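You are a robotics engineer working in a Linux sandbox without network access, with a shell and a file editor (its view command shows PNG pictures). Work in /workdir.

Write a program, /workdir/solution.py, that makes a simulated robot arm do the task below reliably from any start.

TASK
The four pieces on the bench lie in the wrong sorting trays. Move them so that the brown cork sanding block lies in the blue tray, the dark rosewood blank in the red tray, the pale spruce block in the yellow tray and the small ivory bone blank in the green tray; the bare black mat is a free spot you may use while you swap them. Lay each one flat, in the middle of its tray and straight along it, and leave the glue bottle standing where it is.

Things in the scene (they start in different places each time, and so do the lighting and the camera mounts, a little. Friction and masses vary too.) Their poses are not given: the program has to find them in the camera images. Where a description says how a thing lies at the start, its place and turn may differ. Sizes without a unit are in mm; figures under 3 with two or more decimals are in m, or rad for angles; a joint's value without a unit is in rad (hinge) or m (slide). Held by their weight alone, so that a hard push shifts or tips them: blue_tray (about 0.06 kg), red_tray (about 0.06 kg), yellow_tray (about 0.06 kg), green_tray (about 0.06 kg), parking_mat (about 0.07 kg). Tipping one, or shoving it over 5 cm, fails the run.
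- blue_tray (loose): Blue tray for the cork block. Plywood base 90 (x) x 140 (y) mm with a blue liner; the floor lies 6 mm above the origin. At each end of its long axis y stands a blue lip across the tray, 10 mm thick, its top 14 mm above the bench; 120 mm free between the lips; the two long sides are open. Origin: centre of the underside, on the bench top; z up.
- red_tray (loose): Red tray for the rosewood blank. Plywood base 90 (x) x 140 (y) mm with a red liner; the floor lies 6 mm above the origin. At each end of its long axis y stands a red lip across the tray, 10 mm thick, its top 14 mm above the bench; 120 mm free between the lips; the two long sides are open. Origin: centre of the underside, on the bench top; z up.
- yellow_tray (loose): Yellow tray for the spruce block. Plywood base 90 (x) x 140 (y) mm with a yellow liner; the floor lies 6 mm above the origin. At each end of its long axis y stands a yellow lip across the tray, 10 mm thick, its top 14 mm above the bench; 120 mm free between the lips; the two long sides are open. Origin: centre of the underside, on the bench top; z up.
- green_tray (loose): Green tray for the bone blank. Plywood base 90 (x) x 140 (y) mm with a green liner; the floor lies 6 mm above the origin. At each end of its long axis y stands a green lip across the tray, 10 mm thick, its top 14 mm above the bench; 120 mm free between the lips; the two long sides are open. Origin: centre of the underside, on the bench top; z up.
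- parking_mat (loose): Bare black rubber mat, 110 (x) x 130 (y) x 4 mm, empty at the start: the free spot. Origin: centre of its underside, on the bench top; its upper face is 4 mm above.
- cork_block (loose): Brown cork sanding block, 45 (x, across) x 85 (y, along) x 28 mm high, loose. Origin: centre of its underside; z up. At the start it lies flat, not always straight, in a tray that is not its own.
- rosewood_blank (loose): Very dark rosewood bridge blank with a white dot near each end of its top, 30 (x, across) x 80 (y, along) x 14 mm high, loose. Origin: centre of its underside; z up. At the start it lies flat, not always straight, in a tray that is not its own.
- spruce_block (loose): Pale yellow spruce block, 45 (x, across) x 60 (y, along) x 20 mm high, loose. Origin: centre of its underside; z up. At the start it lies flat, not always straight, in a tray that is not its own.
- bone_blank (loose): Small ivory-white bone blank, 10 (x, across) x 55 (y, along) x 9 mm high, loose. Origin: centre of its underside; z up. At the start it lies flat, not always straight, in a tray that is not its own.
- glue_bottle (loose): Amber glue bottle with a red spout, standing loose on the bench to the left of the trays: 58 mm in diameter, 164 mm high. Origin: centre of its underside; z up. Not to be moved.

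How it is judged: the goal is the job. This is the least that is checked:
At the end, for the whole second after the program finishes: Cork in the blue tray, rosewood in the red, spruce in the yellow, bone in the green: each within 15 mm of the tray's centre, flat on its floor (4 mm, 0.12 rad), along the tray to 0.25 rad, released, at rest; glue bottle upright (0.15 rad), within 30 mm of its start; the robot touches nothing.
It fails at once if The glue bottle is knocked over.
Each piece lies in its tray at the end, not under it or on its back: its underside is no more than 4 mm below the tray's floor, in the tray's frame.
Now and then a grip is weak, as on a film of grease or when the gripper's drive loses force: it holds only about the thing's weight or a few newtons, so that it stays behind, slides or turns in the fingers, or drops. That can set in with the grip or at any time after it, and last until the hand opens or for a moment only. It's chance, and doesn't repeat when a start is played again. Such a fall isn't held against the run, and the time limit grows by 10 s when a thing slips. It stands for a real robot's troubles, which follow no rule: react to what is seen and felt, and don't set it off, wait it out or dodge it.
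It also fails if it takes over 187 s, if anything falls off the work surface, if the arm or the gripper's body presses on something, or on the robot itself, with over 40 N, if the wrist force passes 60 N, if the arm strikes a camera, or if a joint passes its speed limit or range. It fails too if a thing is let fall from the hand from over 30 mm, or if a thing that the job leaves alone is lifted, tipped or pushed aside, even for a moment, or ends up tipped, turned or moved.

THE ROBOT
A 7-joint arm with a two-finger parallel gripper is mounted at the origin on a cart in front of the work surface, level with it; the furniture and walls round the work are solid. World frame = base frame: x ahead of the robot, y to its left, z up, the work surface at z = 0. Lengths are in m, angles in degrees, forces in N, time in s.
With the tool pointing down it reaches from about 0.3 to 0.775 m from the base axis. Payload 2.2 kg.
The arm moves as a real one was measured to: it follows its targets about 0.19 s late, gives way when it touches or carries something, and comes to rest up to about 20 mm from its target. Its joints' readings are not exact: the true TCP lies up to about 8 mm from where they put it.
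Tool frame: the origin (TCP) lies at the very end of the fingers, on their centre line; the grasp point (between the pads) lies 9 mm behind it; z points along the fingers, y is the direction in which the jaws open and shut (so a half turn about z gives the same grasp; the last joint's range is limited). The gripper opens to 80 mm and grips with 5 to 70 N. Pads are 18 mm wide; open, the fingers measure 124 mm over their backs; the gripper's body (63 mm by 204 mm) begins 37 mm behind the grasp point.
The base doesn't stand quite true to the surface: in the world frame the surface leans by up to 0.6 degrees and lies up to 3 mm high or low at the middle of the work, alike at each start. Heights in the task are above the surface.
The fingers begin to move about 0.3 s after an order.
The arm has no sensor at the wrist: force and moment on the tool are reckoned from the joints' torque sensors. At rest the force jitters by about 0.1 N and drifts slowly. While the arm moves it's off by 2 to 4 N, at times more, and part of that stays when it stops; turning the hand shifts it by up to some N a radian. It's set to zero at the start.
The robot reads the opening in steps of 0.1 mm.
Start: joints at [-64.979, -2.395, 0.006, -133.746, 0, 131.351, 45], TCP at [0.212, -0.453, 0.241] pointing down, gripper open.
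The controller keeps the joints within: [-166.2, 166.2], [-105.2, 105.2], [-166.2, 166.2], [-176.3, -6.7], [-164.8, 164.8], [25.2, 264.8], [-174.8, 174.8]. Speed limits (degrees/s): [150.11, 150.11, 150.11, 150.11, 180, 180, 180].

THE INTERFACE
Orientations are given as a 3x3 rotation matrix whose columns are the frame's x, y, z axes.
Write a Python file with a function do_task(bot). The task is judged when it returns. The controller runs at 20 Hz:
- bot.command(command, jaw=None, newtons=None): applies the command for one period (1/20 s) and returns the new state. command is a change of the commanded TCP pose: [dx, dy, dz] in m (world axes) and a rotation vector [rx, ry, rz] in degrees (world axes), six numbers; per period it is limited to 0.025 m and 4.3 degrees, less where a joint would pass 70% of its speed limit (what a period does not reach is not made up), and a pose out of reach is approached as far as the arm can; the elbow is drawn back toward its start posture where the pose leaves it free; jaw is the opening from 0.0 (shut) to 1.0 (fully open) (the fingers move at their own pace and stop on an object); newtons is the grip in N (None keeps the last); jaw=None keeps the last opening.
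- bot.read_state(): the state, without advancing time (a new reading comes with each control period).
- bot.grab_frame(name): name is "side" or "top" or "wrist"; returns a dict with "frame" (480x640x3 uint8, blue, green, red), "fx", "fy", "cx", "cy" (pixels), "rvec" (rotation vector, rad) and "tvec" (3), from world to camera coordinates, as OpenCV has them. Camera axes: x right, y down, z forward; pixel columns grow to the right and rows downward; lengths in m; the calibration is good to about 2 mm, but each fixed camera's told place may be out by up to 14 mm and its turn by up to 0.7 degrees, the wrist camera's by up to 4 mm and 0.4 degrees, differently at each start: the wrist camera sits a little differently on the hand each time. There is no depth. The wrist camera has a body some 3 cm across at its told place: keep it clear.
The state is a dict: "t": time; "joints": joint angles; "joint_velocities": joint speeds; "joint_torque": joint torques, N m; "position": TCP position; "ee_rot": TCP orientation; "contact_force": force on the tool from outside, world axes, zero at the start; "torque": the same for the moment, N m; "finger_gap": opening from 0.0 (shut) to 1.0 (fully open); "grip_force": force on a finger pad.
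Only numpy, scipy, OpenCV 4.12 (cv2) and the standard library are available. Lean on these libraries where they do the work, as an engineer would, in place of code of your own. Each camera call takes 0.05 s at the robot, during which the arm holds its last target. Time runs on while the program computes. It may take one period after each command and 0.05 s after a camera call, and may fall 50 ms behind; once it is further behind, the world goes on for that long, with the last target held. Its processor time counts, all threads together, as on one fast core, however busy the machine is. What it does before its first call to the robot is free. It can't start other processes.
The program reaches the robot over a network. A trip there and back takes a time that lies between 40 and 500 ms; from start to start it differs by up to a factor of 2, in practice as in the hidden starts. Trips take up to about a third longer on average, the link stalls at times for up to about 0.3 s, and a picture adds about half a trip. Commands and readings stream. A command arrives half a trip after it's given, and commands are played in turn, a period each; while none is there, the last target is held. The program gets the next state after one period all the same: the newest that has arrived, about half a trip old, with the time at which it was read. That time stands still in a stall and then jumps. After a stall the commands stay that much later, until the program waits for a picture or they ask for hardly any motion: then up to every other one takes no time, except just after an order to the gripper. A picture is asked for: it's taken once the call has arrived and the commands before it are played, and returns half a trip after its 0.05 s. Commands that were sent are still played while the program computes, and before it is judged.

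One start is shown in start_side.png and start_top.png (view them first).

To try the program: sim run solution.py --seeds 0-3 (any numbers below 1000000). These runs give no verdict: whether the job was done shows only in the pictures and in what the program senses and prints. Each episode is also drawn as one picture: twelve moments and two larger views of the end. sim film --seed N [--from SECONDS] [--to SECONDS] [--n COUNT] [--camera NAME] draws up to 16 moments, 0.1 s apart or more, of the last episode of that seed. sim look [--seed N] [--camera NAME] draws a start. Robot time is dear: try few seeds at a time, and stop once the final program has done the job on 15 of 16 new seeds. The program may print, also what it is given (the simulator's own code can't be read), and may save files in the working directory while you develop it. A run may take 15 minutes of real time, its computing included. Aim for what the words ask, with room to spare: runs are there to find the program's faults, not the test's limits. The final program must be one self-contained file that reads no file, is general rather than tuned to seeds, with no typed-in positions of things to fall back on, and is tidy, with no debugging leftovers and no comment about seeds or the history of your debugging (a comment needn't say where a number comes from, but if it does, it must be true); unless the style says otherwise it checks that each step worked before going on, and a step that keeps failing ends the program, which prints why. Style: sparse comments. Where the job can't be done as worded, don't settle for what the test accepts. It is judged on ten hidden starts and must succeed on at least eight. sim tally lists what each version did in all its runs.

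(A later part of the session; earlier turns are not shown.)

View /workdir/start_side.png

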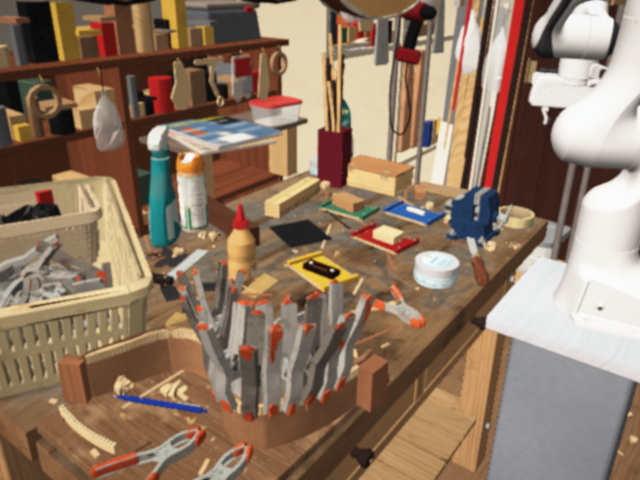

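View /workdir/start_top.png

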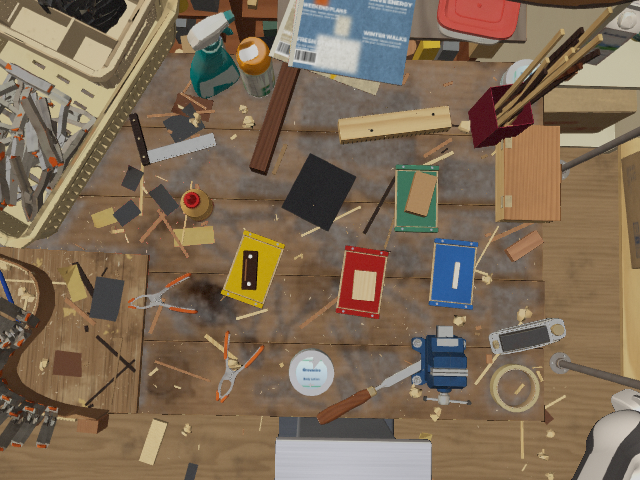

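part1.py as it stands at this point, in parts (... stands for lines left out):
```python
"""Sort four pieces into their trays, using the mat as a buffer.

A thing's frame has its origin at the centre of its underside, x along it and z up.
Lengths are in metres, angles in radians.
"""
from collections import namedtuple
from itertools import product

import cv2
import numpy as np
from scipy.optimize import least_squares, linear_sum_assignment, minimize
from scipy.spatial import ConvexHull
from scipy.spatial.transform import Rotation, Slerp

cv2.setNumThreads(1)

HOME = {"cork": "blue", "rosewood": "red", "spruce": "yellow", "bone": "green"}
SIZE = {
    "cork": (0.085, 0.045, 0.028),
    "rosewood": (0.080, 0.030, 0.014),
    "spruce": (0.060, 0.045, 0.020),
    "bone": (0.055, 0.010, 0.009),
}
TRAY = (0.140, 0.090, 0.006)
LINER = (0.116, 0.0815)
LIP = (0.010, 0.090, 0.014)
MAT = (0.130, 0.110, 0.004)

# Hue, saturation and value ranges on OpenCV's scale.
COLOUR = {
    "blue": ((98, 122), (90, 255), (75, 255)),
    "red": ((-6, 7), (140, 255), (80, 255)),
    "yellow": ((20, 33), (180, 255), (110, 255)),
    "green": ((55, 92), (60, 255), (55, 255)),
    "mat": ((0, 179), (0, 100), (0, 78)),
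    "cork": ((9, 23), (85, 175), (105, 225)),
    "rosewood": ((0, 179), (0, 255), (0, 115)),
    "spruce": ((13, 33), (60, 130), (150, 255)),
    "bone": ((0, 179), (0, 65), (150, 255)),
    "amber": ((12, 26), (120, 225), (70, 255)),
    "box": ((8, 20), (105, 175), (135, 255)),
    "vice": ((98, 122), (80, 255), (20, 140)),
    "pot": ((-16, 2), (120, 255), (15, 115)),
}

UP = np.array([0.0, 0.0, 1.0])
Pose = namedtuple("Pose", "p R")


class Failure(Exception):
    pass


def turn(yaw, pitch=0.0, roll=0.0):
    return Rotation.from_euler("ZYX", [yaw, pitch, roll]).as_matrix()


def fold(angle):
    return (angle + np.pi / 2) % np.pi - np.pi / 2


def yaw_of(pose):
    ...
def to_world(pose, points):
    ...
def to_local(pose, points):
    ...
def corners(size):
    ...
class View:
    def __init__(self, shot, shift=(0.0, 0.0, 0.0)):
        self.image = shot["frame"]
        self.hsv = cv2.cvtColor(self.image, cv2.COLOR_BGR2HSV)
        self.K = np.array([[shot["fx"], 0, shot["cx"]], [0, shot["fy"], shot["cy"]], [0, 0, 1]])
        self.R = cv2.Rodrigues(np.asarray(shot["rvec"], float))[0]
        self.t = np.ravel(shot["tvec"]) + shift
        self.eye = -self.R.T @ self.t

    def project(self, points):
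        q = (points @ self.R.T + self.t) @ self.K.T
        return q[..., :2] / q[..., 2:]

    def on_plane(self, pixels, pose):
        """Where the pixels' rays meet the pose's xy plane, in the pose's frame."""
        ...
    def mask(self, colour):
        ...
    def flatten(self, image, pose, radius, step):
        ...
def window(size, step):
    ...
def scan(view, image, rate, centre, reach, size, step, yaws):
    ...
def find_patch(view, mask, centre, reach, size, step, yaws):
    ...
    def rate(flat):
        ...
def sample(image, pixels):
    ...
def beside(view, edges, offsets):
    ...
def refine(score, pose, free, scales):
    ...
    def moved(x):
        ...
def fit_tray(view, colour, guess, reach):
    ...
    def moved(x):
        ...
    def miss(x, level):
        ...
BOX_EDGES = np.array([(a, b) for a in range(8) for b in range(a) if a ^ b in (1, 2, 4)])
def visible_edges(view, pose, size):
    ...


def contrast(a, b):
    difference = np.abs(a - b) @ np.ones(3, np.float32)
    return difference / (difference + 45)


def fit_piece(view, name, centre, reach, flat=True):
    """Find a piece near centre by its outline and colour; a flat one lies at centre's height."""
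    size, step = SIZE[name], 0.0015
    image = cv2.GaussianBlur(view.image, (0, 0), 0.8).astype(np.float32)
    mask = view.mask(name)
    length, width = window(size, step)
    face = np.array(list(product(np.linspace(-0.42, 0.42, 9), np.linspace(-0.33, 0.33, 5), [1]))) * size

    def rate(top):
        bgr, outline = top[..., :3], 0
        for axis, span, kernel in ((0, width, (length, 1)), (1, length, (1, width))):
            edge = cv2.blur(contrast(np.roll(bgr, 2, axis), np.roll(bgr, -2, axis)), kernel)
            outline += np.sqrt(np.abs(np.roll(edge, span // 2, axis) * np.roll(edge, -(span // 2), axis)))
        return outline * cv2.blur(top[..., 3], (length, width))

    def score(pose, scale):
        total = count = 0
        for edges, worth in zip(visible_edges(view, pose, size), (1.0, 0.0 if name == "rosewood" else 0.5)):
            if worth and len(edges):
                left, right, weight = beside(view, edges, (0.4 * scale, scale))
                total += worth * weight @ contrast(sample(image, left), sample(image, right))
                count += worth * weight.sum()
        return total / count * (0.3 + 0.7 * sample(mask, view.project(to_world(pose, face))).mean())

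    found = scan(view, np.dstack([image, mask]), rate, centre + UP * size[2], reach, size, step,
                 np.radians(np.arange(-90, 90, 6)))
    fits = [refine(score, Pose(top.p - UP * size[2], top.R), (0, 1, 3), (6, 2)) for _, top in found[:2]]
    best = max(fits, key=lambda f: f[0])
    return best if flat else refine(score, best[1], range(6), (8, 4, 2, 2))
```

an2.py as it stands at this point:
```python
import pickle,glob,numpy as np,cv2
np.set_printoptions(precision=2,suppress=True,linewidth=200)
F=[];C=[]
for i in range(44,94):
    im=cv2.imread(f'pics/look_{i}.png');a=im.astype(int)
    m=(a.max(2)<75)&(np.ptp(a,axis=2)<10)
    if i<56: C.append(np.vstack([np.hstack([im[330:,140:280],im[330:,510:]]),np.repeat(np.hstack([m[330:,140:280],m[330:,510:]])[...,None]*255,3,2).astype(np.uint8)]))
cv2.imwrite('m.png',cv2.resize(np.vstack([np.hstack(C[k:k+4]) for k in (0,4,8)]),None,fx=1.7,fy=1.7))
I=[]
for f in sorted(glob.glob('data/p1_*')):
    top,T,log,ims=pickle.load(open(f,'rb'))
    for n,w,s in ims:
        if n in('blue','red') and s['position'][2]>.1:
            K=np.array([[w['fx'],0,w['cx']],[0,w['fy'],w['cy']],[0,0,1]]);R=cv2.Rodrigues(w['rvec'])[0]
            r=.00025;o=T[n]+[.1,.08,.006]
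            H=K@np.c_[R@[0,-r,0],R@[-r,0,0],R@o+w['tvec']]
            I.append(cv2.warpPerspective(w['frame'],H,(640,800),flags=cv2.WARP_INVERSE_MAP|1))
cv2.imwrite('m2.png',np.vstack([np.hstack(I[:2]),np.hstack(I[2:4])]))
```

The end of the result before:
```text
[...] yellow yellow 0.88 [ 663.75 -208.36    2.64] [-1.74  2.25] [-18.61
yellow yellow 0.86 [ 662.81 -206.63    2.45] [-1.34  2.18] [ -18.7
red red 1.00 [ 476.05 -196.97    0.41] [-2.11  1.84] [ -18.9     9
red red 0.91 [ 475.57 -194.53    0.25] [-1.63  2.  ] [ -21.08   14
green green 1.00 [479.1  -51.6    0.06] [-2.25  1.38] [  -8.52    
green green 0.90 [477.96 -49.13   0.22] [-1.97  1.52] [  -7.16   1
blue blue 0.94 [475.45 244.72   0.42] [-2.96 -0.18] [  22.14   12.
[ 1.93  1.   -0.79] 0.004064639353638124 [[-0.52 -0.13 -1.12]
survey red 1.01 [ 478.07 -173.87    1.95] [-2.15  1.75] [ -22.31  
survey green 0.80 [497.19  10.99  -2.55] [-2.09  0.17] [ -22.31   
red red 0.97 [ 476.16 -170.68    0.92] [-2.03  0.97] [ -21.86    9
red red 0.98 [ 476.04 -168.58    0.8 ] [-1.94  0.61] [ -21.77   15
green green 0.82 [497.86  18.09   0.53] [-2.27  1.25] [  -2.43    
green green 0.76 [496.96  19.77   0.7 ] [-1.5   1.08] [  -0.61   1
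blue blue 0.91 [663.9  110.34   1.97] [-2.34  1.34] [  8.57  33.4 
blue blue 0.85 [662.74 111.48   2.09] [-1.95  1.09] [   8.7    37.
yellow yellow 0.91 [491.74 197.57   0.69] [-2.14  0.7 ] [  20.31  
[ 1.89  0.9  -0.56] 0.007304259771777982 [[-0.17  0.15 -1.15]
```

```bash
cd /workdir; python3 - <<'E'
import re
s=open('part1.py').read()
s=re.sub(r"LINER = .*","LINER = (0.116, 0.082)",s,1)
s=s.replace("linear_sum_assignment, minimize","linear_sum_assignment, linprog, minimize")
s=s.replace('''MAT = (0.130, 0.110, 0.004)
''','''MAT = (0.130, 0.110, 0.004)
BOX = (0.190, 0.120, 0.060)
DOT = 0.028
FULL_GAP = 0.080
GRIP_FORCE = 25
HOVER = 0.14
PERIOD = 0.05
LAG_STEPS = 6

# The point midway between the open pads' near corners, in the frame of a true-mounted wrist camera.
PADS_IN_CAMERA = np.array([0.0196, 0.0283, 0.1070])
''')
s=s.replace('''"rosewood": ((0, 179), (0, 255), (0, 115))''','''"rosewood": ((-40, 40), (0, 255), (0, 115))''')
s=s.replace('''Pose = namedtuple("Pose", "p R")
''','''FLIP = np.diag([1.0, -1.0, -1.0])
Pose = namedtuple("Pose", "p R")
Solid = namedtuple("Solid", "planes margin")
Stance = namedtuple("Stance", "hand gap")
Grip = namedtuple("Grip", "pick place size held")
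''')
s=s.replace('''class Failure(Exception):
    pass
''','''class Failure(Exception):
    """The job cannot go on."""


class Mishap(Exception):
    """One attempt went wrong and may be tried again."""
''')
s=s.replace('''    def project(self''','''    def correct(self, R, pivot, shift=0.0):
        self.R = self.R @ R.T
        self.eye = pivot + R @ (self.eye - pivot) + shift
        self.t = -self.R @ self.eye
        return self

    def project(self''')
a=s.index("def fit_piece")
s=s[:a]+'''def piece_scorer(view, name):
    """A function that rates a piece's pose, from 0 to 1, by its edges, colour and markings."""
    size = SIZE[name]
    image = cv2.GaussianBlur(view.image, (0, 0), 0.8).astype(np.float32)
    mask, white = view.mask(name), cv2.blur(view.mask("bone"), (9, 9))
    face = np.array(list(product(np.linspace(-0.42, 0.42, 9), np.linspace(-0.33, 0.33, 4), [1]))) * size
    dots = np.array([(DOT, 0, size[2]), (-DOT, 0, size[2])])
    dark = name == "rosewood"

    def score(pose, scale):
        total = count = 0
        for edges, worth in zip(visible_edges(view, pose, size), (1.0, 0.0 if dark else 0.5)):
            if worth and len(edges):
                left, right, weight = beside(view, edges, (0.4 * scale, scale))
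                total += worth * weight @ contrast(sample(image, left), sample(image, right))
                count += worth * weight.sum()
        value = total / count
        if dark:
            value = 0.5 * value + 0.4 * sample(white, view.project(to_world(pose, dots))).min()
        return value * (0.3 + 0.7 * sample(mask, view.project(to_world(pose, face))).mean())

    return score


def fit_piece(view, name, centre, reach):
    """The best (score, pose) of a piece that lies flat at centre's height and within reach of it."""
    size, step = SIZE[name], 0.0015
    length, width = window(size, step)

    def rate(top):
        bgr, outline = top[..., :3], 0
        for axis, span, kernel in ((0, width, (length, 1)), (1, length, (1, width))):
            edge = cv2.blur(contrast(np.roll(bgr, 2, axis), np.roll(bgr, -2, axis)), kernel)
            outline += np.sqrt(np.abs(np.roll(edge, span // 2, axis) * np.roll(edge, -(span // 2), axis)))
        if name == "rosewood":
            white = cv2.blur(np.float32(bgr[..., 0] > 130), (3, 3))
            outline += 1.5 * np.roll(white, round(DOT / step), 1) * np.roll(white, -round(DOT / step), 1)
        return outline * (0.15 + cv2.blur(top[..., 3], (length, width)))

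    layers = np.dstack([cv2.GaussianBlur(view.image, (0, 0), 0.8), view.mask(name)])
    found = scan(view, layers, rate, centre + UP * size[2], reach, size, step, np.radians(np.arange(-90, 90, 6)))
    score = piece_scorer(view, name)
    fits = [refine(score, Pose(top.p - UP * size[2], top.R), (0, 1, 3), (6, 2)) for _, top in found[:3]]
    return max(fits, key=lambda f: f[0])


def camera_shift(view):
    """How far the wrist camera sits from its told place, judged by where the open pads appear."""
    saturation = cv2.GaussianBlur(view.hsv[..., 1], (3, 3), 0)
    shifts = []
    for grey in range(64, 113, 8):
        tips = []
        for side in (1, -1):
            nominal = view.K @ (PADS_IN_CAMERA - (side * FULL_GAP / 2, 0, 0))
            u, v = (nominal[:2] / nominal[2]).astype(int)
            pad = np.uint8(saturation[v - 28:v + 45, u - 48:u + 49][:, ::side] < grey)
            pad = cv2.morphologyEx(cv2.medianBlur(pad, 5), cv2.MORPH_OPEN, np.ones((5, 5)))
            inner = max(int(np.median(np.argmin(pad[52:], axis=1))), 28)
            top = int(np.median(52 - np.argmin(pad[52::-1, inner - 28:inner - 14], axis=0)))
            edge = np.argmin(pad[top + 6:top + 16], axis=1).mean()
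            tips.append((u + side * (edge - 48), v - 28 + top, 1))
        left, right = np.array(tips) @ np.linalg.inv(view.K).T
        shift = (left + right) / 2 * FULL_GAP / (right[0] - left[0]) - PADS_IN_CAMERA
        if abs(tips[0][1] - tips[1][1]) < 6 and np.abs(shift).max() < 0.006:
            shifts.append(shift)
    return np.median(shifts, axis=0) if shifts else np.zeros(3)


def find_on_bench(top, colour, size, height, least, yaws=range(-90, 90, 5), mask=None):
    """Find a rectangle of one colour anywhere in front of the robot, in the top camera's view."""
    mask = top.mask(colour) if mask is None else mask
    zone = np.zeros_like(mask)
    ahead = np.array([(0.25, -0.47, 0), (0.88, -0.47, 0), (0.88, 0.5, 0), (0.25, 0.5, 0)])
    cv2.fillConvexPoly(zone, top.project(ahead).astype(np.int32), 1)
    mask = cv2.blur(mask * zone, (3, 3))
    _, rough = find_patch(top, mask, (0.55, 0, height), 0.5, size, 0.004, np.radians(yaws))
    fine = yaw_of(rough) + np.radians(np.arange(-4, 5))
    score, pose = find_patch(top, mask, rough.p, 0.008, size, 0.002, fine)
    if score < least:
        return None
    return Pose(pose.p * (1, 1, 0), pose.R)


def find_tray(top, colour):
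    mask = cv2.morphologyEx(top.mask(colour), cv2.MORPH_CLOSE, np.ones((3, 3)))
    filled = np.zeros(mask.shape, np.float32)
    outlines = cv2.findContours(mask.astype(np.uint8), cv2.RETR_EXTERNAL, cv2.CHAIN_APPROX_SIMPLE)[0]
    cv2.drawContours(filled, outlines, -1, 1, cv2.FILLED)
    return need(find_on_bench(top, colour, TRAY, 0.01, 0.3, mask=filled), f"the {colour} tray")


def find_bottle(top):
    """The red cap that stands on an amber body."""
    near_amber = cv2.blur(top.mask("amber"), (29, 29))
    red = cv2.morphologyEx(top.mask("cap"), cv2.MORPH_OPEN, np.ones((5, 5))).astype(np.uint8)
    _, _, stats, centres = cv2.connectedComponentsWithStats(red)
    spots = top.on_plane(centres, Pose(UP * 0.125, np.eye(3)))
    caps = [(near_amber[int(v), int(u)], spot) for (_, _, w, h, area), (u, v), spot in zip(stats, centres, spots)
            if 90 < area < 400 and max(w, h) < 25 and spot[0] > 0.35 and np.linalg.norm(spot) < 0.9]
    return need(max(caps, key=lambda c: c[0], default=None), "the glue bottle")[1]


def find_outline(top, colour, height):
    """The outline on the bench of the largest nearby blob of a colour, taken to be at this height."""
    mask = cv2.morphologyEx(top.mask(colour), cv2.MORPH_OPEN, np.ones((3, 3)))
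    mask = cv2.morphologyEx(mask, cv2.MORPH_CLOSE, np.ones((11, 11))).astype(np.uint8)
    blobs = cv2.findContours(mask, cv2.RETR_EXTERNAL, cv2.CHAIN_APPROX_SIMPLE)[0]
    for blob in sorted(blobs, key=cv2.contourArea, reverse=True):
        outline = top.on_plane(cv2.convexHull(blob)[:, 0], Pose(UP * height, np.eye(3)))
        if cv2.contourArea(blob) > 400 and np.linalg.norm(outline, axis=1).min() < 0.9:
            return outline
    return None


def need(found, what):
    if found is None:
        raise Failure(f"cannot find {what}")
    return found


# ---------------------------------------------------------------- clearance and planning

def solid(points, margin):
    return Solid(np.unique(ConvexHull(points).equations.round(6), axis=0), margin)


def block(pose, size, margin, offset=(0, 0, 0)):
    return solid(to_world(pose, corners(size) + offset), margin)


def tall_solids(top, trays):
    """The bottle, and the box, vice and brush pot that stand high enough to meet the hand."""
    angles = np.linspace(0, 2 * np.pi, 16, endpoint=False)
    ring = np.c_[np.cos(angles), np.sin(angles), np.zeros(16)]
    bottle = find_bottle(top)
    solids = [solid(np.vstack([bottle + ring * radius + UP * z for radius, z in profile]), 0.010)
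              for profile in (((0.030, 0), (0.030, 0.115)), ((0.018, 0), (0.018, 0.166)))]
    box = find_on_bench(top, "box", BOX, BOX[2], 0.3)
    if box:
        solids.append(block(box, np.add(BOX, (0.008, 0.008, 0)), 0.006))
    pot = find_outline(top, "pot", 0.0)
    if pot is not None:
        solids.append(solid(np.vstack([pot, pot + UP * 0.17]), 0.008))
    navy = top.mask("vice")
    blue = top.project(to_world(trays["blue"], corners(np.add(TRAY, 0.012))))
    cv2.fillConvexPoly(navy, cv2.convexHull(blue.astype(np.int32)), 0)
    navy = cv2.morphologyEx(navy, cv2.MORPH_CLOSE, np.ones((19, 19)))
    vice = find_on_bench(top, "vice", (0.105, 0.095), 0.06, 0.3, (0,), navy)
    if vice:
        solids += [block(vice, (0.108, 0.085, 0.095), 0.008), block(vice, (0.145, 0.055, 0.082), 0.008),
                   block(vice, (0.070, 0.085, 0.122), 0.008, (-0.02, 0, 0))]
    return solids


def shell(size, offset):
    grid = np.array(list(product(*(np.linspace(-0.5, 0.5, int(s / 0.012) + 2) for s in size))))
    return (grid[np.abs(grid).max(axis=1) == 0.5] + UP / 2) * size + offset


# The hand's frame has its origin at the TCP, y across the jaws and z up the wrist.
BODY = np.vstack([shell((0.063, 0.204, 0.07), (0, 0, 0.046)), shell((0.036, 0.036, 0.036), (0.065, 0.019, 0.073))])
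FINGER = np.array([(x, y * (0.012 + z * 0.22), z)
                   for x, y, z in product((-0.01, 0, 0.01), (0, 0.5, 1), np.linspace(0, 0.045, 6))])


def fingers(gap):
    one = FINGER + (0, gap / 2, 0)
    return np.vstack([one, one * (1, -1, 1)])


def clearances(points, solids):
    return np.array([(s.planes[:, :3] @ points.T + s.planes[:, 3:]).max(axis=0).min() for s in solids])


def nearby(solids, point):
    return [s for s, gap in zip(solids, clearances(point[None] * (1, 1, 0), solids)) if gap < 0.16]


def rest_on(solids, bench, size, pose):
    """The pose in which a piece with this footprint comes to rest on what lies under it."""
    level = Pose(pose.p * (1, 1, 0), turn(yaw_of(pose)))
    grid = np.array(list(product(np.linspace(-0.47, 0.47, 15), np.linspace(-0.42, 0.42, 5), [0]))) * size
    heights = np.full(len(grid), bench)
    for s in solids:
        top = -s.planes[np.argmax(s.planes[:, 2]), 3]
        over = ((to_world(level, grid) + UP * (top - 0.001)) @ s.planes[:, :3].T + s.planes[:, 3] < 0).all(axis=1)
        heights[over] = np.maximum(heights[over], top)
    rows = np.c_[grid[:, :2], np.ones(len(grid))]
    dx, dy, z = linprog([0, 0, 1], -rows, -heights, bounds=(None, None)).x
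    if z > heights.max() - 0.001:
        dx = dy = 0.0
    return Pose(level.p + UP * z, turn(yaw_of(pose), -np.arctan(dx), np.arctan(dy)))


def cheapest(options, build, solids):
    """The stance with the least sum of its own cost and a penalty for coming close to a solid."""
    margins = np.array([s.margin for s in solids])
    best = (np.inf, None)
    for cost, option in sorted(options):
        if cost >= best[0]:
            break
        stance = build(*option)
        if stance:
            points = to_world(stance.hand, np.vstack([BODY, fingers(stance.gap)]))
            intrusion = np.max(1 - clearances(points, solids) / margins, initial=0)
            if intrusion < 1 and cost + 12 * intrusion < best[0]:
                best = (cost + 12 * intrusion, stance)
    return best


def jaw_yaw(yaw):
    """Of the two equal hand yaws, the one that keeps the last joint within its range."""
    return fold(yaw - 0.3) + 0.3


def tip_height(size):
    return max(0.002, min(size[2] - 0.011, 0.4 * size[2]))


def plan_pick(piece, yaw, size, along, solids):
    """Near an obstacle the hand may stand off to one side, lean away or grip higher up."""
    _, width, height = size
    normal = turn(yaw).T @ piece.R[:, 2]
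    frame = Pose(piece.p, turn(yaw, np.arcsin(normal[0]), -np.arcsin(np.clip(normal[1], -0.3, 0.3))))

    def build(side, roll, lift, slack):
        gap = width + 2 * (abs(side) + slack)
        lean = turn(0, 0, np.radians(roll))
        z = max(tip_height(size) + lift, 0.0012 - (fingers(gap) @ lean.T)[:, 2].min())
        high_tip = z + max(lean[2, 1] * (edge - side) for edge in (width / 2, -width / 2))
        if gap > FULL_GAP or high_tip > height - 0.0038:
            return None
        return Stance(Pose(to_world(frame, (along, side, z)), frame.R @ lean), gap)

    options = [(abs(side) * 130 + abs(roll) * 0.3 + lift * 300 + (slack < 0.006) * 0.8, (side, roll, lift, slack))
               for side, roll, lift, slack in product(np.arange(-7, 8) * 0.0042, (0, 4, -4, 7, -7, 10, -10),
                                                      (0, 0.003, 0.006), (0.009, 0.0045))]
    return cheapest(options, build, solids)


def plan_place(spot, yaws, size, held, leeway, solids):
    """Near an obstacle the hand may lean away, setting the piece down on one long edge first."""
    gap = min(size[1] + 0.014, FULL_GAP)

    def build(yaw, dx, dy, roll):
        lean = turn(0, 0, np.radians(roll))
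        edge = np.array([0, -np.sign(roll) * size[1] / 2, 0])
        tcp = edge - lean @ (held + edge) + (dx * leeway, dy * leeway, 0)
        tcp[2] = max(tcp[2], 0.0012 - (fingers(gap) @ lean.T)[:, 2].min())
        return Stance(Pose(spot + turn(yaw) @ tcp, turn(yaw) @ lean), gap)

    steps = (0, 0.5, -0.5, 1, -1)
    options = [(abs(yaw - yaws[0]) + 3 * np.hypot(dx, dy) + abs(roll) * 0.15, (yaw, dx, dy, roll))
               for yaw, dx, dy, roll in product(yaws, steps, steps, range(-20, 21, 4))]
    return cheapest(options, build, solids)


def plan_grip(name, piece, target, on_mat, solids):
    length, width, height = SIZE[name]
    options = [(abs(along) * 200, (width, length), 0.0, along) for along in np.arange(-2, 3) * length / 9]
    if length < FULL_GAP - 0.012:
        options.append((5.0, (length, width), np.pi / 2, 0.0))
    best = (np.inf, None)
    for cost, (across, span), quarter, along in sorted(options):
        if cost >= best[0]:
            break
        size = (span, across, height)
        pick_cost, pick = plan_pick(piece, jaw_yaw(yaw_of(piece) + quarter), size, along, nearby(solids, piece.p))
        if cost + pick_cost >= best[0]:
            continue
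        held = to_local(pick.hand, piece.p) * (1, 0, 1)
        held[2] = min(held[2] + abs(pick.hand.R[:, 1] @ piece.R[:, 2]) * across / 2, -0.001)
        yaws = np.radians([0, 30, -30, 60, -60, 90]) if on_mat else [jaw_yaw(yaw_of(target) + quarter)]
        place_cost, place = plan_place(target.p, yaws, size, held, 0.02 if on_mat else 0.005, nearby(solids, target.p))
        if cost + pick_cost + place_cost < best[0]:
            best = (cost + pick_cost + place_cost, Grip(pick, place, size, held))
    return need(best[1], f"room for the hand to move the {name}")


def plan_route(start, end, floor, points, solids):
    """A low path, straight or bowed, from above start to above end that keeps the points clear."""
    share = np.linspace(0, 1, 21)
    turns = Slerp([0, 1], Rotation.from_matrix([start.R, end.R]))(share).as_matrix()
    run = (end.p - start.p) * (1, 1, 0)
    apart = np.abs(share[:, None] - share) * np.linalg.norm(run)
    routes = []
    for bow in (0, 0.25, -0.25):
        line = start.p * (1, 1, 0) + np.outer(share, run) + np.outer(4 * bow * share * (1 - share), np.cross(UP, run))
        if bow and not (0.43 < line[:, 0].min() and np.linalg.norm(line, axis=1).max() < 0.70):
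            continue
        z = np.array([clear_height(Pose(p, R), floor, points, solids) for p, R in zip(line, turns)])
        z = (z - 0.8 * np.maximum(apart - 0.03, 0)).max(axis=1)
        routes.append((z.mean() + abs(bow) * 0.012, [Pose(p + UP * h, R) for p, h, R in zip(line, z, turns)]))
        if z.max() <= floor:
            break
    return min(routes, key=lambda r: r[0])[1]


def clear_height(hand, floor, points, solids):
    points = to_world(Pose(hand.p * (1, 1, 0), hand.R), points)
    for s in nearby(solids, hand.p):
        while clearances(points + UP * floor, [s])[0] < 0.016:
            floor += 0.008
    return floor


# ---------------------------------------------------------------- motion

class Arm:
    def __init__(self, bot):
        self.bot = bot
        self.state = bot.read_state()
        self.sent = Pose(np.array(self.state["position"]), np.array(self.state["ee_rot"]))
        self.shift = camera_shift(View(bot.grab_frame("wrist")))
        self.lean = np.eye(3)
        self.goal = self.pose
        self.trim = np.zeros(6)
        self.jaw = FULL_GAP
        self.holding = None
        self.stale = 0

    @property
    def pose(self):
        return Pose(np.array(self.state["position"]), self.lean @ self.state["ee_rot"] @ FLIP)

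    @property
    def gap(self):
        return self.state["finger_gap"] * FULL_GAP

    @property
    def force(self):
        return np.array(self.state["contact_force"])

    def look(self):
        return View(self.bot.grab_frame("wrist"), self.shift).correct(self.lean, self.pose.p)

    def step(self):
        p = self.goal.p + self.trim[:3]
        R = Rotation.from_rotvec(self.trim[3:]).as_matrix() @ self.lean.T @ self.goal.R @ FLIP
        spin = Rotation.from_matrix(R @ self.sent.R.T).as_rotvec(degrees=True)
        state = self.bot.command(np.r_[p - self.sent.p, spin], jaw=self.jaw / FULL_GAP, newtons=GRIP_FORCE)
        self.stale = self.stale + 1 if state["t"] == self.state["t"] else 0
        self.state, self.sent = state, Pose(p, R)
        if self.holding and self.gap < self.holding - 0.004:
            self.holding = None
            raise Mishap("it slipped from the fingers")

    def error(self):
        pose = self.pose
        return np.r_[self.goal.p - pose.p, Rotation.from_matrix(self.goal.R @ pose.R.T).as_rotvec()]

    def add_trim(self, gain):
        if not self.stale:
            limit = np.repeat([0.025, 0.05], 3)
            self.trim = np.clip(self.trim + np.multiply(gain, self.error()), -limit, limit)

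    def follow(self, path, speed=0.2, relax=False):
        """Pass through the poses with a smooth start and stop; relax lets the trim fade."""
        path = [self.goal, *path]
        points = np.array([pose.p for pose in path])
        turns = Rotation.from_matrix([pose.R for pose in path])
        legs = np.hypot(np.linalg.norm(np.diff(points, axis=0), axis=1) / speed,
                        (turns[1:] * turns[:-1].inv()).magnitude() / 0.7)
        clock = np.r_[0, np.cumsum(legs + 1e-6)]
        u = np.linspace(0, 1, int((clock[-1] + 0.35) / PERIOD) + 1)[1:]
        times = np.minimum((1 - np.cos(np.pi * u)) / 2, 1) * clock[-1]
        calm = self.force
        for t, R in zip(times, Slerp(clock, turns)(times).as_matrix()):
            self.goal = Pose(np.array([np.interp(t, clock, axis) for axis in points.T]), R)
            self.trim *= 0.85 if relax else 1
            self.step()
            calm += 0.05 * (self.force - calm)
            if (calm - self.force) @ (points[-1] - points[0]) > 18 * np.linalg.norm(points[-1] - points[0]) \\
                    and points[-1, 2] < points[0, 2] + 0.005:
                self.goal = Pose(self.pose.p, self.goal.R)
                raise Mishap("the hand met something")

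    def settle(self, tolerance=None):
        """Come to rest and, given a tolerance, trim away the error that friction leaves."""
        for count in range(50):
            self.step()
            if count < LAG_STEPS or self.stale or np.abs(self.state["joint_velocities"]).max() > 2.5:
                continue
            if tolerance is None or np.linalg.norm(self.error()[:3] * (1, 1, 0.4)) < tolerance:
                return
            self.add_trim(0.1)
        if np.linalg.norm(self.error()[:3]) > (0.025 if tolerance is None else 0.008):
            raise Mishap("the arm did not reach its target")

    def rise(self, z):
        if z > self.goal.p[2]:
            self.follow([Pose(np.r_[self.goal.p[:2], z], self.goal.R)], 0.15)

    def lower(self, target):
        """Sink to the target or until something is felt; returns the height left to go."""
        sunk = [self.goal.p[2]] * LAG_STEPS
        start, calm = self.goal.p, self.force[2]
        for count in range(120):
            left = self.pose.p[2] - target.p[2]
            if self.force[2] - calm > 5.0:
                self.goal = Pose(np.r_[target.p[:2], max(sunk[-LAG_STEPS], self.goal.p[2] + 0.001)], target.R)
                break
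            if left < 0.0006 or sunk[-LAG_STEPS] < target.p[2] - 0.015:
                break
            unordered = left - (sunk[-LAG_STEPS] - sunk[-1])
            sunk.append(sunk[-1] - (0 if self.stale > 1 else np.clip(0.2 * unordered, 0, 0.002)))
            xy = start[:2] + (target.p - start)[:2] * min((count + 1) / 3, 1)
            self.goal = Pose(np.r_[xy, sunk[-1]], target.R)
            if count > LAG_STEPS + 2:
                self.add_trim((0.08, 0.08, 0, 0.05, 0.05, 0.05))
            self.step()
        return left

    def set_jaw(self, gap):
        """Order an opening and wait until the fingers reach it or stop on something."""
        self.jaw = gap
        gaps = []
        for _ in range(60):
            self.step()
            if not self.stale:
                gaps.append(self.gap)
            stopped = len(gaps) > 8 and np.ptp(gaps[-4:]) < 0.0003 and gap < self.gap
            if abs(self.gap - gap) < 0.0012 or stopped and (self.state["grip_force"] > 3 or len(gaps) > 30):
                return


# ---------------------------------------------------------------- the job

class Job:
    def __init__(self, bot):
        self.arm = Arm(bot)
        self.top = View(bot.grab_frame("top"))
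        self.trays = {colour: find_tray(self.top, colour) for colour in HOME.values()}
        self.tall = tall_solids(self.top, self.trays)
        self.drift = {colour: np.zeros(3) for colour in self.trays}
        self.pieces = {}
        self.mat = None

    def hover(self, point):
        """Take a picture from above a point, with the camera centred on it sideways."""
        arm = self.arm
        end = Pose(point + (0, -0.012, 0), np.eye(3))
        route = plan_route(arm.goal, end, HOVER, np.vstack([BODY, fingers(FULL_GAP)]), self.tall)
        if np.linalg.norm(route[-1].p - arm.goal.p) > 0.025:
            arm.rise(route[0].p[2])
            arm.jaw = FULL_GAP
            above = np.linspace(arm.goal.p[2] - route[0].p[2], 0, len(route))
            arm.follow([Pose(pose.p + UP * extra, pose.R) for pose, extra in zip(route, above)], relax=True)
        arm.settle()
        return arm.look()

    def survey(self):
        """Measure the trays and pieces from close by, and register the top camera to them."""
        arm, rough, sightings = self.arm, dict(self.trays), {}
        first = min(rough.values(), key=lambda tray: np.linalg.norm(tray.p - arm.goal.p))
        arm.follow([Pose(np.r_[first.p[:2], arm.goal.p[2]], np.eye(3))], 0.25)
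        while len(sightings) < len(rough):
            colour = min(rough.keys() - sightings, key=lambda c: np.linalg.norm(rough[c].p - arm.goal.p))
            view = self.hover(rough[colour].p)
            fit, tray = fit_tray(view, colour, rough[colour], 0.045)
            if fit < 0.55:
                view = self.hover(tray.p + (0.03, 0, 0))
                fit, tray = fit_tray(view, colour, rough[colour], 0.045)
            if fit < 0.45:
                raise Failure(f"cannot measure the {colour} tray")
            sightings[colour] = (view, arm.pose.p, tray)

        # The trays lie level, so their common slant is the hand's own.
        normal = np.median([tray.R[:, 2] for _, _, tray in sightings.values()], axis=0)
        arm.lean = Rotation.from_rotvec(np.cross(normal, UP)).as_matrix()
        fits = []
        for colour, (view, tcp, tray) in sightings.items():
            self.trays[colour] = Pose(tcp + arm.lean @ (tray.p - tcp), turn(yaw_of(tray)))
            view.correct(arm.lean, tcp)
            fits.append([fit_piece(view, name, self.spot(colour).p, 0.025) for name in SIZE])
        for row, column in zip(*linear_sum_assignment([[f[0] for f in row] for row in fits], maximize=True)):
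            (score, pose), name = fits[row][column], list(SIZE)[column]
            self.pieces[name] = need(pose if score > 0.3 else None, f"the {name}")

        seen, true = (np.array([trays[c].p for c in rough]) for trays in (rough, self.trays))
        a, b = ((points - points.mean(axis=0)) @ (1, 1j, 0) for points in (seen, true))
        ratio = np.vdot(a, b) / np.vdot(a, a)
        centre = seen.mean(axis=0)
        shift = (true.mean(axis=0) - centre) * (1, 1, 0) + (abs(ratio) - 1) * (self.top.eye - centre)
        self.top.correct(turn(np.angle(ratio)), centre, shift)
        self.tall = tall_solids(self.top, self.trays)
        for s in self.tall:
            s.planes[:, 3] -= s.planes[:, 2] * true[:, 2].max()
        mat = need(find_on_bench(self.top, "mat", MAT, MAT[2], 0.3), "the mat")
        self.mat = Pose(mat.p + UP * self.bench(mat.p), mat.R)

    def bench(self, point):
        spots = np.array([tray.p for tray in self.trays.values()])
        return np.average(spots[:, 2], weights=1 / (np.sum((spots - point) ** 2, axis=1) + 1e-4))

    def spot(self, site):
        pose, height = (self.mat, MAT[2]) if site == "mat" else (self.trays[site], TRAY[2])
        return Pose(pose.p + UP * height, pose.R)

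    def low_solids(self, without):
        solids = [block(self.mat, MAT, 0.001)]
        for tray in self.trays.values():
            solids.append(block(tray, TRAY, 0.001))
            solids += [block(tray, LIP, 0.004, (end * (TRAY[0] - LIP[0]) / 2, 0, 0)) for end in (1, -1)]
        return solids + [block(pose, SIZE[name], 0.004) for name, pose in self.pieces.items() if name != without]

    def lies_on(self, name, site):
        half = np.array(MAT if site == "mat" else TRAY)[:2] / 2 - 0.003
        points = to_local(self.spot(site), to_world(self.pieces[name], shell(SIZE[name], 0)))
        return (np.abs(points[:, :2]) < half).all(axis=1).any()

    def is_free(self, site, name):
        return not any(self.lies_on(other, site) for other in SIZE if other != name)

    def misfit(self, name):
        piece, tray = self.pieces[name], self.spot(HOME[name])
        return np.linalg.norm(piece.p - tray.p), abs(fold(yaw_of(piece) - yaw_of(tray)))

    def is_home(self, name):
        distance, angle = self.misfit(name)
        return distance < 0.009 and angle < 0.12

    def next_move(self):
        astray = sorted((name for name in SIZE if not self.is_home(name)),
                        key=lambda name: np.linalg.norm(self.pieces[name].p - self.arm.goal.p))
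        for name in astray:
            if self.is_free(HOME[name], name):
                return name, HOME[name]
        for site, name in product(("mat", *self.trays), ("spruce", "cork", "bone", "rosewood")):
            in_the_way = any(self.lies_on(name, HOME[other]) for other in astray if other != name)
            if in_the_way and self.is_free(site, None):
                return name, site
        raise Failure("there is no free spot to swap the pieces")

    def locate(self, name, near):
        """Find a piece again after handling it, widening the search if it is not where expected."""
        best = (0.0, None, None)
        for dx, dy in ((0, 0), (0, 0.1), (-0.09, 0), (0, -0.1), (0.09, 0)):
            centre = np.array([near[0] + dx, near[1] + dy, self.bench(near) + MAT[2]])
            view = self.hover(centre * min(1, 0.72 / np.linalg.norm(centre)))
            score, pose = fit_piece(view, name, centre, 0.075)
            if score > 0.2:
                self.update_trays(view, pose.p)
                for _ in range(2):
                    pose = rest_on(self.low_solids(name), self.bench(pose.p), SIZE[name], pose)
                    score, pose = refine(piece_scorer(view, name), pose, (0, 1, 3), (5, 2))
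            best = max(best, (score, pose), key=lambda f: f[0])
            if score > 0.45:
                break
        self.pieces[name] = need(best[1] if best[0] > 0.33 else None, f"the {name} again")

    def update_trays(self, view, point):
        for colour, tray in self.trays.items():
            if np.linalg.norm(tray.p - point) < 0.09:
                fit, seen = fit_tray(view, colour, tray, 0.03)
                if fit > 0.6:
                    self.trays[colour] = Pose(np.r_[seen.p[:2], tray.p[2]], turn(yaw_of(seen)))

    def pick(self, name, grip, deeper):
        arm, piece, hand = self.arm, self.pieces[name], grip.pick.hand
        route = plan_route(arm.goal, hand, HOVER, np.vstack([BODY, fingers(FULL_GAP)]), self.tall)
        arm.jaw = grip.pick.gap
        arm.follow(route, relax=True)
        arm.follow([Pose(hand.p + UP * (grip.size[2] / 2 + 0.022), hand.R)], 0.13)
        arm.settle(0.003)

        # A second look from close by takes out the error that grows with viewing distance.
        score = piece_scorer(arm.look(), name)
        quality, seen = refine(score, piece, (0, 1, 3), (14, 6, 2))
        drift = seen.p - piece.p
        if quality < 0.25 or np.linalg.norm(drift) > 0.012:
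            raise Mishap("it is not under the hand")
        for colour in self.trays:
            if self.lies_on(name, colour):
                self.drift[colour] = drift
        if arm.lower(Pose(hand.p + drift - UP * deeper, hand.R)) > deeper + 0.005:
            raise Mishap("the fingers were stopped on the way down")
        arm.set_jaw(0.0)
        if abs(arm.gap - grip.size[1]) > 0.0035:
            raise Mishap("the fingers did not close on it")
        arm.holding = grip.size[1]

    def carry(self, name, grip, site):
        arm = self.arm
        hand = Pose(grip.place.hand.p + self.drift.get(site, 0), grip.place.hand.R)
        points = np.vstack([BODY, fingers(grip.size[1]), shell(grip.size, grip.held)])
        floor = max(tray.p[2] for tray in self.trays.values()) + LIP[2] + 0.018 - grip.held[2]
        route = plan_route(arm.goal, hand, floor, points, self.tall + self.low_solids(name))
        arm.rise(route[0].p[2])
        arm.settle(0.005)
        self.check_hold(name, grip)
        arm.follow(route[1:], 0.15, relax=True)
        arm.settle(0.003)
        if arm.goal.p[2] > hand.p[2] + 0.045:
            arm.follow([Pose(hand.p + UP * 0.03, hand.R)], 0.12)
            arm.settle(0.003)
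        if arm.lower(Pose(hand.p - UP * 0.003, hand.R)) > 0.012:
            print(f"The {name} touched down early.")

    def check_hold(self, name, grip):
        """Set the piece down again if the camera shows that it has turned in the fingers."""
        arm = self.arm
        score, hand = piece_scorer(arm.look(), name), arm.pose
        across = turn(0 if grip.size == SIZE[name] else np.pi / 2)
        scores = []
        for pitch in np.radians([0, 18, -18, 36, -36]):
            R = hand.R @ turn(0, pitch)
            pose = Pose(to_world(hand, UP * 0.006) + R @ (grip.held - UP * 0.006), R @ across)
            scores.append(refine(score, pose, (0, 1, 2), (4,))[0])
        if max(scores) > scores[0] + 0.12:
            arm.lower(Pose(np.r_[arm.goal.p[:2], grip.pick.hand.p[2]], arm.goal.R))
            raise Mishap("it turned in the fingers")

    def release(self, gap):
        """Open the fingers, having first brought anything in them down to a surface."""
        arm = self.arm
        arm.holding = None
        arm.set_jaw(min(max(gap, arm.gap + 0.008), FULL_GAP))

    def move(self, name, site, attempt):
        target = self.spot(site)
        grip = plan_grip(name, self.pieces[name], target, site == "mat", self.tall + self.low_solids(name))
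        try:
            self.pick(name, grip, min(attempt, 2) * 0.001)
            self.carry(name, grip, site)
        except Mishap as mishap:
            print(f"Moving the {name}: {mishap}.")
        near = self.arm.pose.p if self.arm.jaw == 0 else self.pieces[name].p
        self.release(grip.place.gap)
        self.locate(name, near)

    def run(self):
        self.survey()
        attempts = Counter()
        while not all(map(self.is_home, SIZE)):
            move = self.next_move()
            if attempts[move] == 5:
                raise Failure("the {} would not go to its place ({}) in five attempts".format(*move))
            self.move(*move, attempts[move])
            attempts[move] += 1
        for name in SIZE:
            distance, angle = self.misfit(name)
            print(f"{name}: {distance * 1000:.1f} mm and {np.degrees(angle):.1f} degrees off in the {HOME[name]} tray")


def do_task(bot):
    try:
        Job(bot).run()
    except (Failure, Mishap) as reason:
        print(f"Stopped: {reason}.")
'''
s=s.replace("from collections import namedtuple","from collections import Counter, namedtuple")
s=s.replace('''    "amber":''','''    "cap": ((-8, 6), (140, 255), (50, 255)),
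    "amber":''')
open('solution.py','w').write(s)
E
cat > offtop.py <<'E'
from solution import *
import pickle,time,sys
np.set_printoptions(precision=3,suppress=True,linewidth=200)
D=pickle.load(open('data/s_49965.pkl','rb'))['top'];I=[]
ids=eval(sys.argv[1])
for i,seed in ids:
    top=View(dict(D,frame=cv2.imread(f'pics/look_{i}.png')));t=time.time()
    J=Job.__new__(Job);J.trays={c:find_tray(top,c) for c in HOME.values()};J.tall=tall_solids(top,J.trays);J.mat=find_on_bench(top,'mat',MAT,.004,.3);t=time.time()-t
    fits=[[fit_piece(top,n,J.spot(c).p,.02) for n in SIZE] for c in J.trays];J.pieces={}
    for r,c in zip(*linear_sum_assignment([[f[0] for f in row] for row in fits],maximize=True)): J.pieces[list(SIZE)[c]]=fits[r][c][1]
    out=[];t1=time.time()
    for n,site in [*HOME.items(),('spruce','mat')]:
        low=[s for s in J.low_solids(n)][:13]
        try:
            g=plan_grip(n,J.pieces[n],J.spot(site),site=='mat',J.tall+low)
            for k,st,ref in (('pick',g.pick,J.pieces[n]),('place',g.place,J.spot(site))):
                c=clearances(to_world(st.hand,np.vstack([BODY,fingers(st.gap)])),J.tall);roll=np.degrees(st.hand.R[2,1]);o=to_local(ref,st.hand.p)*1e3
                if c.min()<.008 or abs(roll)>1 or np.hypot(*o[:2])>1 or g.size!=SIZE[n]: out.append('%s>%s %s%s roll%.0f off%s c%.0f#%d'%(n,site,k,'END'*(g.size!=SIZE[n]),roll,o.round(),c.min()*1e3,c.argmin()))
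        except Failure as e: out.append('FAIL '+str(e))
    print(seed,len(J.tall),'%.2f %.2f'%(t,time.time()-t1),' | '.join(out))
    im=top.image.copy()
    from scipy.spatial import HalfspaceIntersection
    for s in J.tall+J.low_solids(None):
        A=s.planes;x=linprog([0,0,0,-1],np.c_[A[:,:3],np.ones(len(A))],-A[:,3],bounds=(None,None)).x
        P=HalfspaceIntersection(A,x[:3]).intersections;cv2.polylines(im,[cv2.convexHull(top.project(P).round().astype(np.int32))],1,(255,255,0))
    im=im[70:410,140:600].copy();cv2.putText(im,str(seed),(5,20),0,.7,(255,255,255),2);I.append(im)
for k in range(0,len(I)-15,16): cv2.imwrite(f'o{k//16}.png',np.vstack([np.hstack(I[j:j+4]) for j in range(k,k+16,4)]))
E
OMP_NUM_THREADS=1 python3 offtop.py "[(i,i+2) for i in range(8,44)]+[(i,i) for i in range(1,7)]"
```

View /workdir/o0.png

```text
10 7 0.31 0.02 
11 7 0.28 0.02 
12 7 0.28 0.02 
13 6 0.29 0.02 
14 7 0.29 0.02 
15 7 0.30 0.02 bone>green pick roll0 off[0. 0. 2.] c7#2
16 7 0.27 0.02 
17 6 0.27 0.02 
18 7 0.28 0.02 bone>green place roll8 off[-0. -0.  5.] c11#0
19 7 0.26 0.31 rosewood>red place roll20 off[ 0. -7. 13.] c10#0 | bone>green pick roll0 off[ -0. -29.   2.] c10#0
20 6 0.27 0.02 
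21 7 0.27 0.02 
22 7 0.27 0.02 cork>blue pick roll0 off[ 0.  0. 14.] c6#2 | spruce>yellow place roll-4 off[-0.  1. 10.] c8#2
23 7 0.27 0.02 cork>blue pick roll0 off[ 0.  0. 14.] c6#2 | spruce>yellow place roll-4 off[ 0.  1. 10.] c6#2
24 7 0.28 0.02 
25 6 0.28 0.02 
26 7 0.31 0.06 rosewood>red place roll16 off[ 0. -1. 11.] c12#0 | bone>green pick roll0 off[ -0. -17.   2.] c10#0 | spruce>mat place roll-4 off[ 0.  1. 10.] c8#2
27 7 0.30 0.02 
28 7 0.28 0.02 
29 7 0.27 0.02 
30 7 0.27 0.02 
31 7 0.28 0.02 
32 7 0.29 0.02 
33 7 0.29 0.02 
34 6 0.35 0.02 
35 6 0.26 0.02 
36 6 0.25 0.02 
37 7 0.26 0.02 
38 6 0.25 0.02 
39 7 0.24 0.02 spruce>yellow pick roll0 off[0. 4. 8.] c9#2 | spruce>mat pick roll0 off[0. 4. 8.] c9#2
40 7 0.24 0.02 
41 6 0.24 0.02 spruce>mat place roll-8 off[-0.  1. 11.] c12#2
42 6 0.24 0.03 rosewood>red place roll-8 off[0. 1. 6.] c10#2 | bone>green pick roll-7 off[0. 0. 4.] c7#2
43 7 0.25 0.02 spruce>yellow pick roll0 off[0. 0. 8.] c7#2 | spruce>mat pick roll0 off[0. 0. 8.] c7#2
44 7 0.31 0.02 
45 7 0.27 0.02 
1 7 0.28 0.02 cork>blue pick roll0 off[ 0.  0. 14.] c6#2 | spruce>yellow place roll-4 off[-0.  1. 10.] c7#2
2 7 0.28 0.06 cork>blue place roll-8 off[-0.  2. 14.] c12#5 | rosewood>red pick roll-7 off[0. 0. 6.] c7#2 | bone>green pick roll0 off[-0. 17.  2.] c8#4 | bone>green place roll-8 off[-0.  0.  5.] c7#2
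3 7 0.32 0.02 
4 7 0.27 0.02 
5 7 0.28 0.02 
6 7 0.27 0.03 cork>blue place roll-4 off[-0.  1. 13.] c10#2 | spruce>yellow pick roll-4 off[0. 0. 8.] c6#2 | spruce>mat pick roll-4 off[0. 0. 8.] c6#2
<stdin>:3: DeprecationWarning: 'count' is passed as positional argument
```

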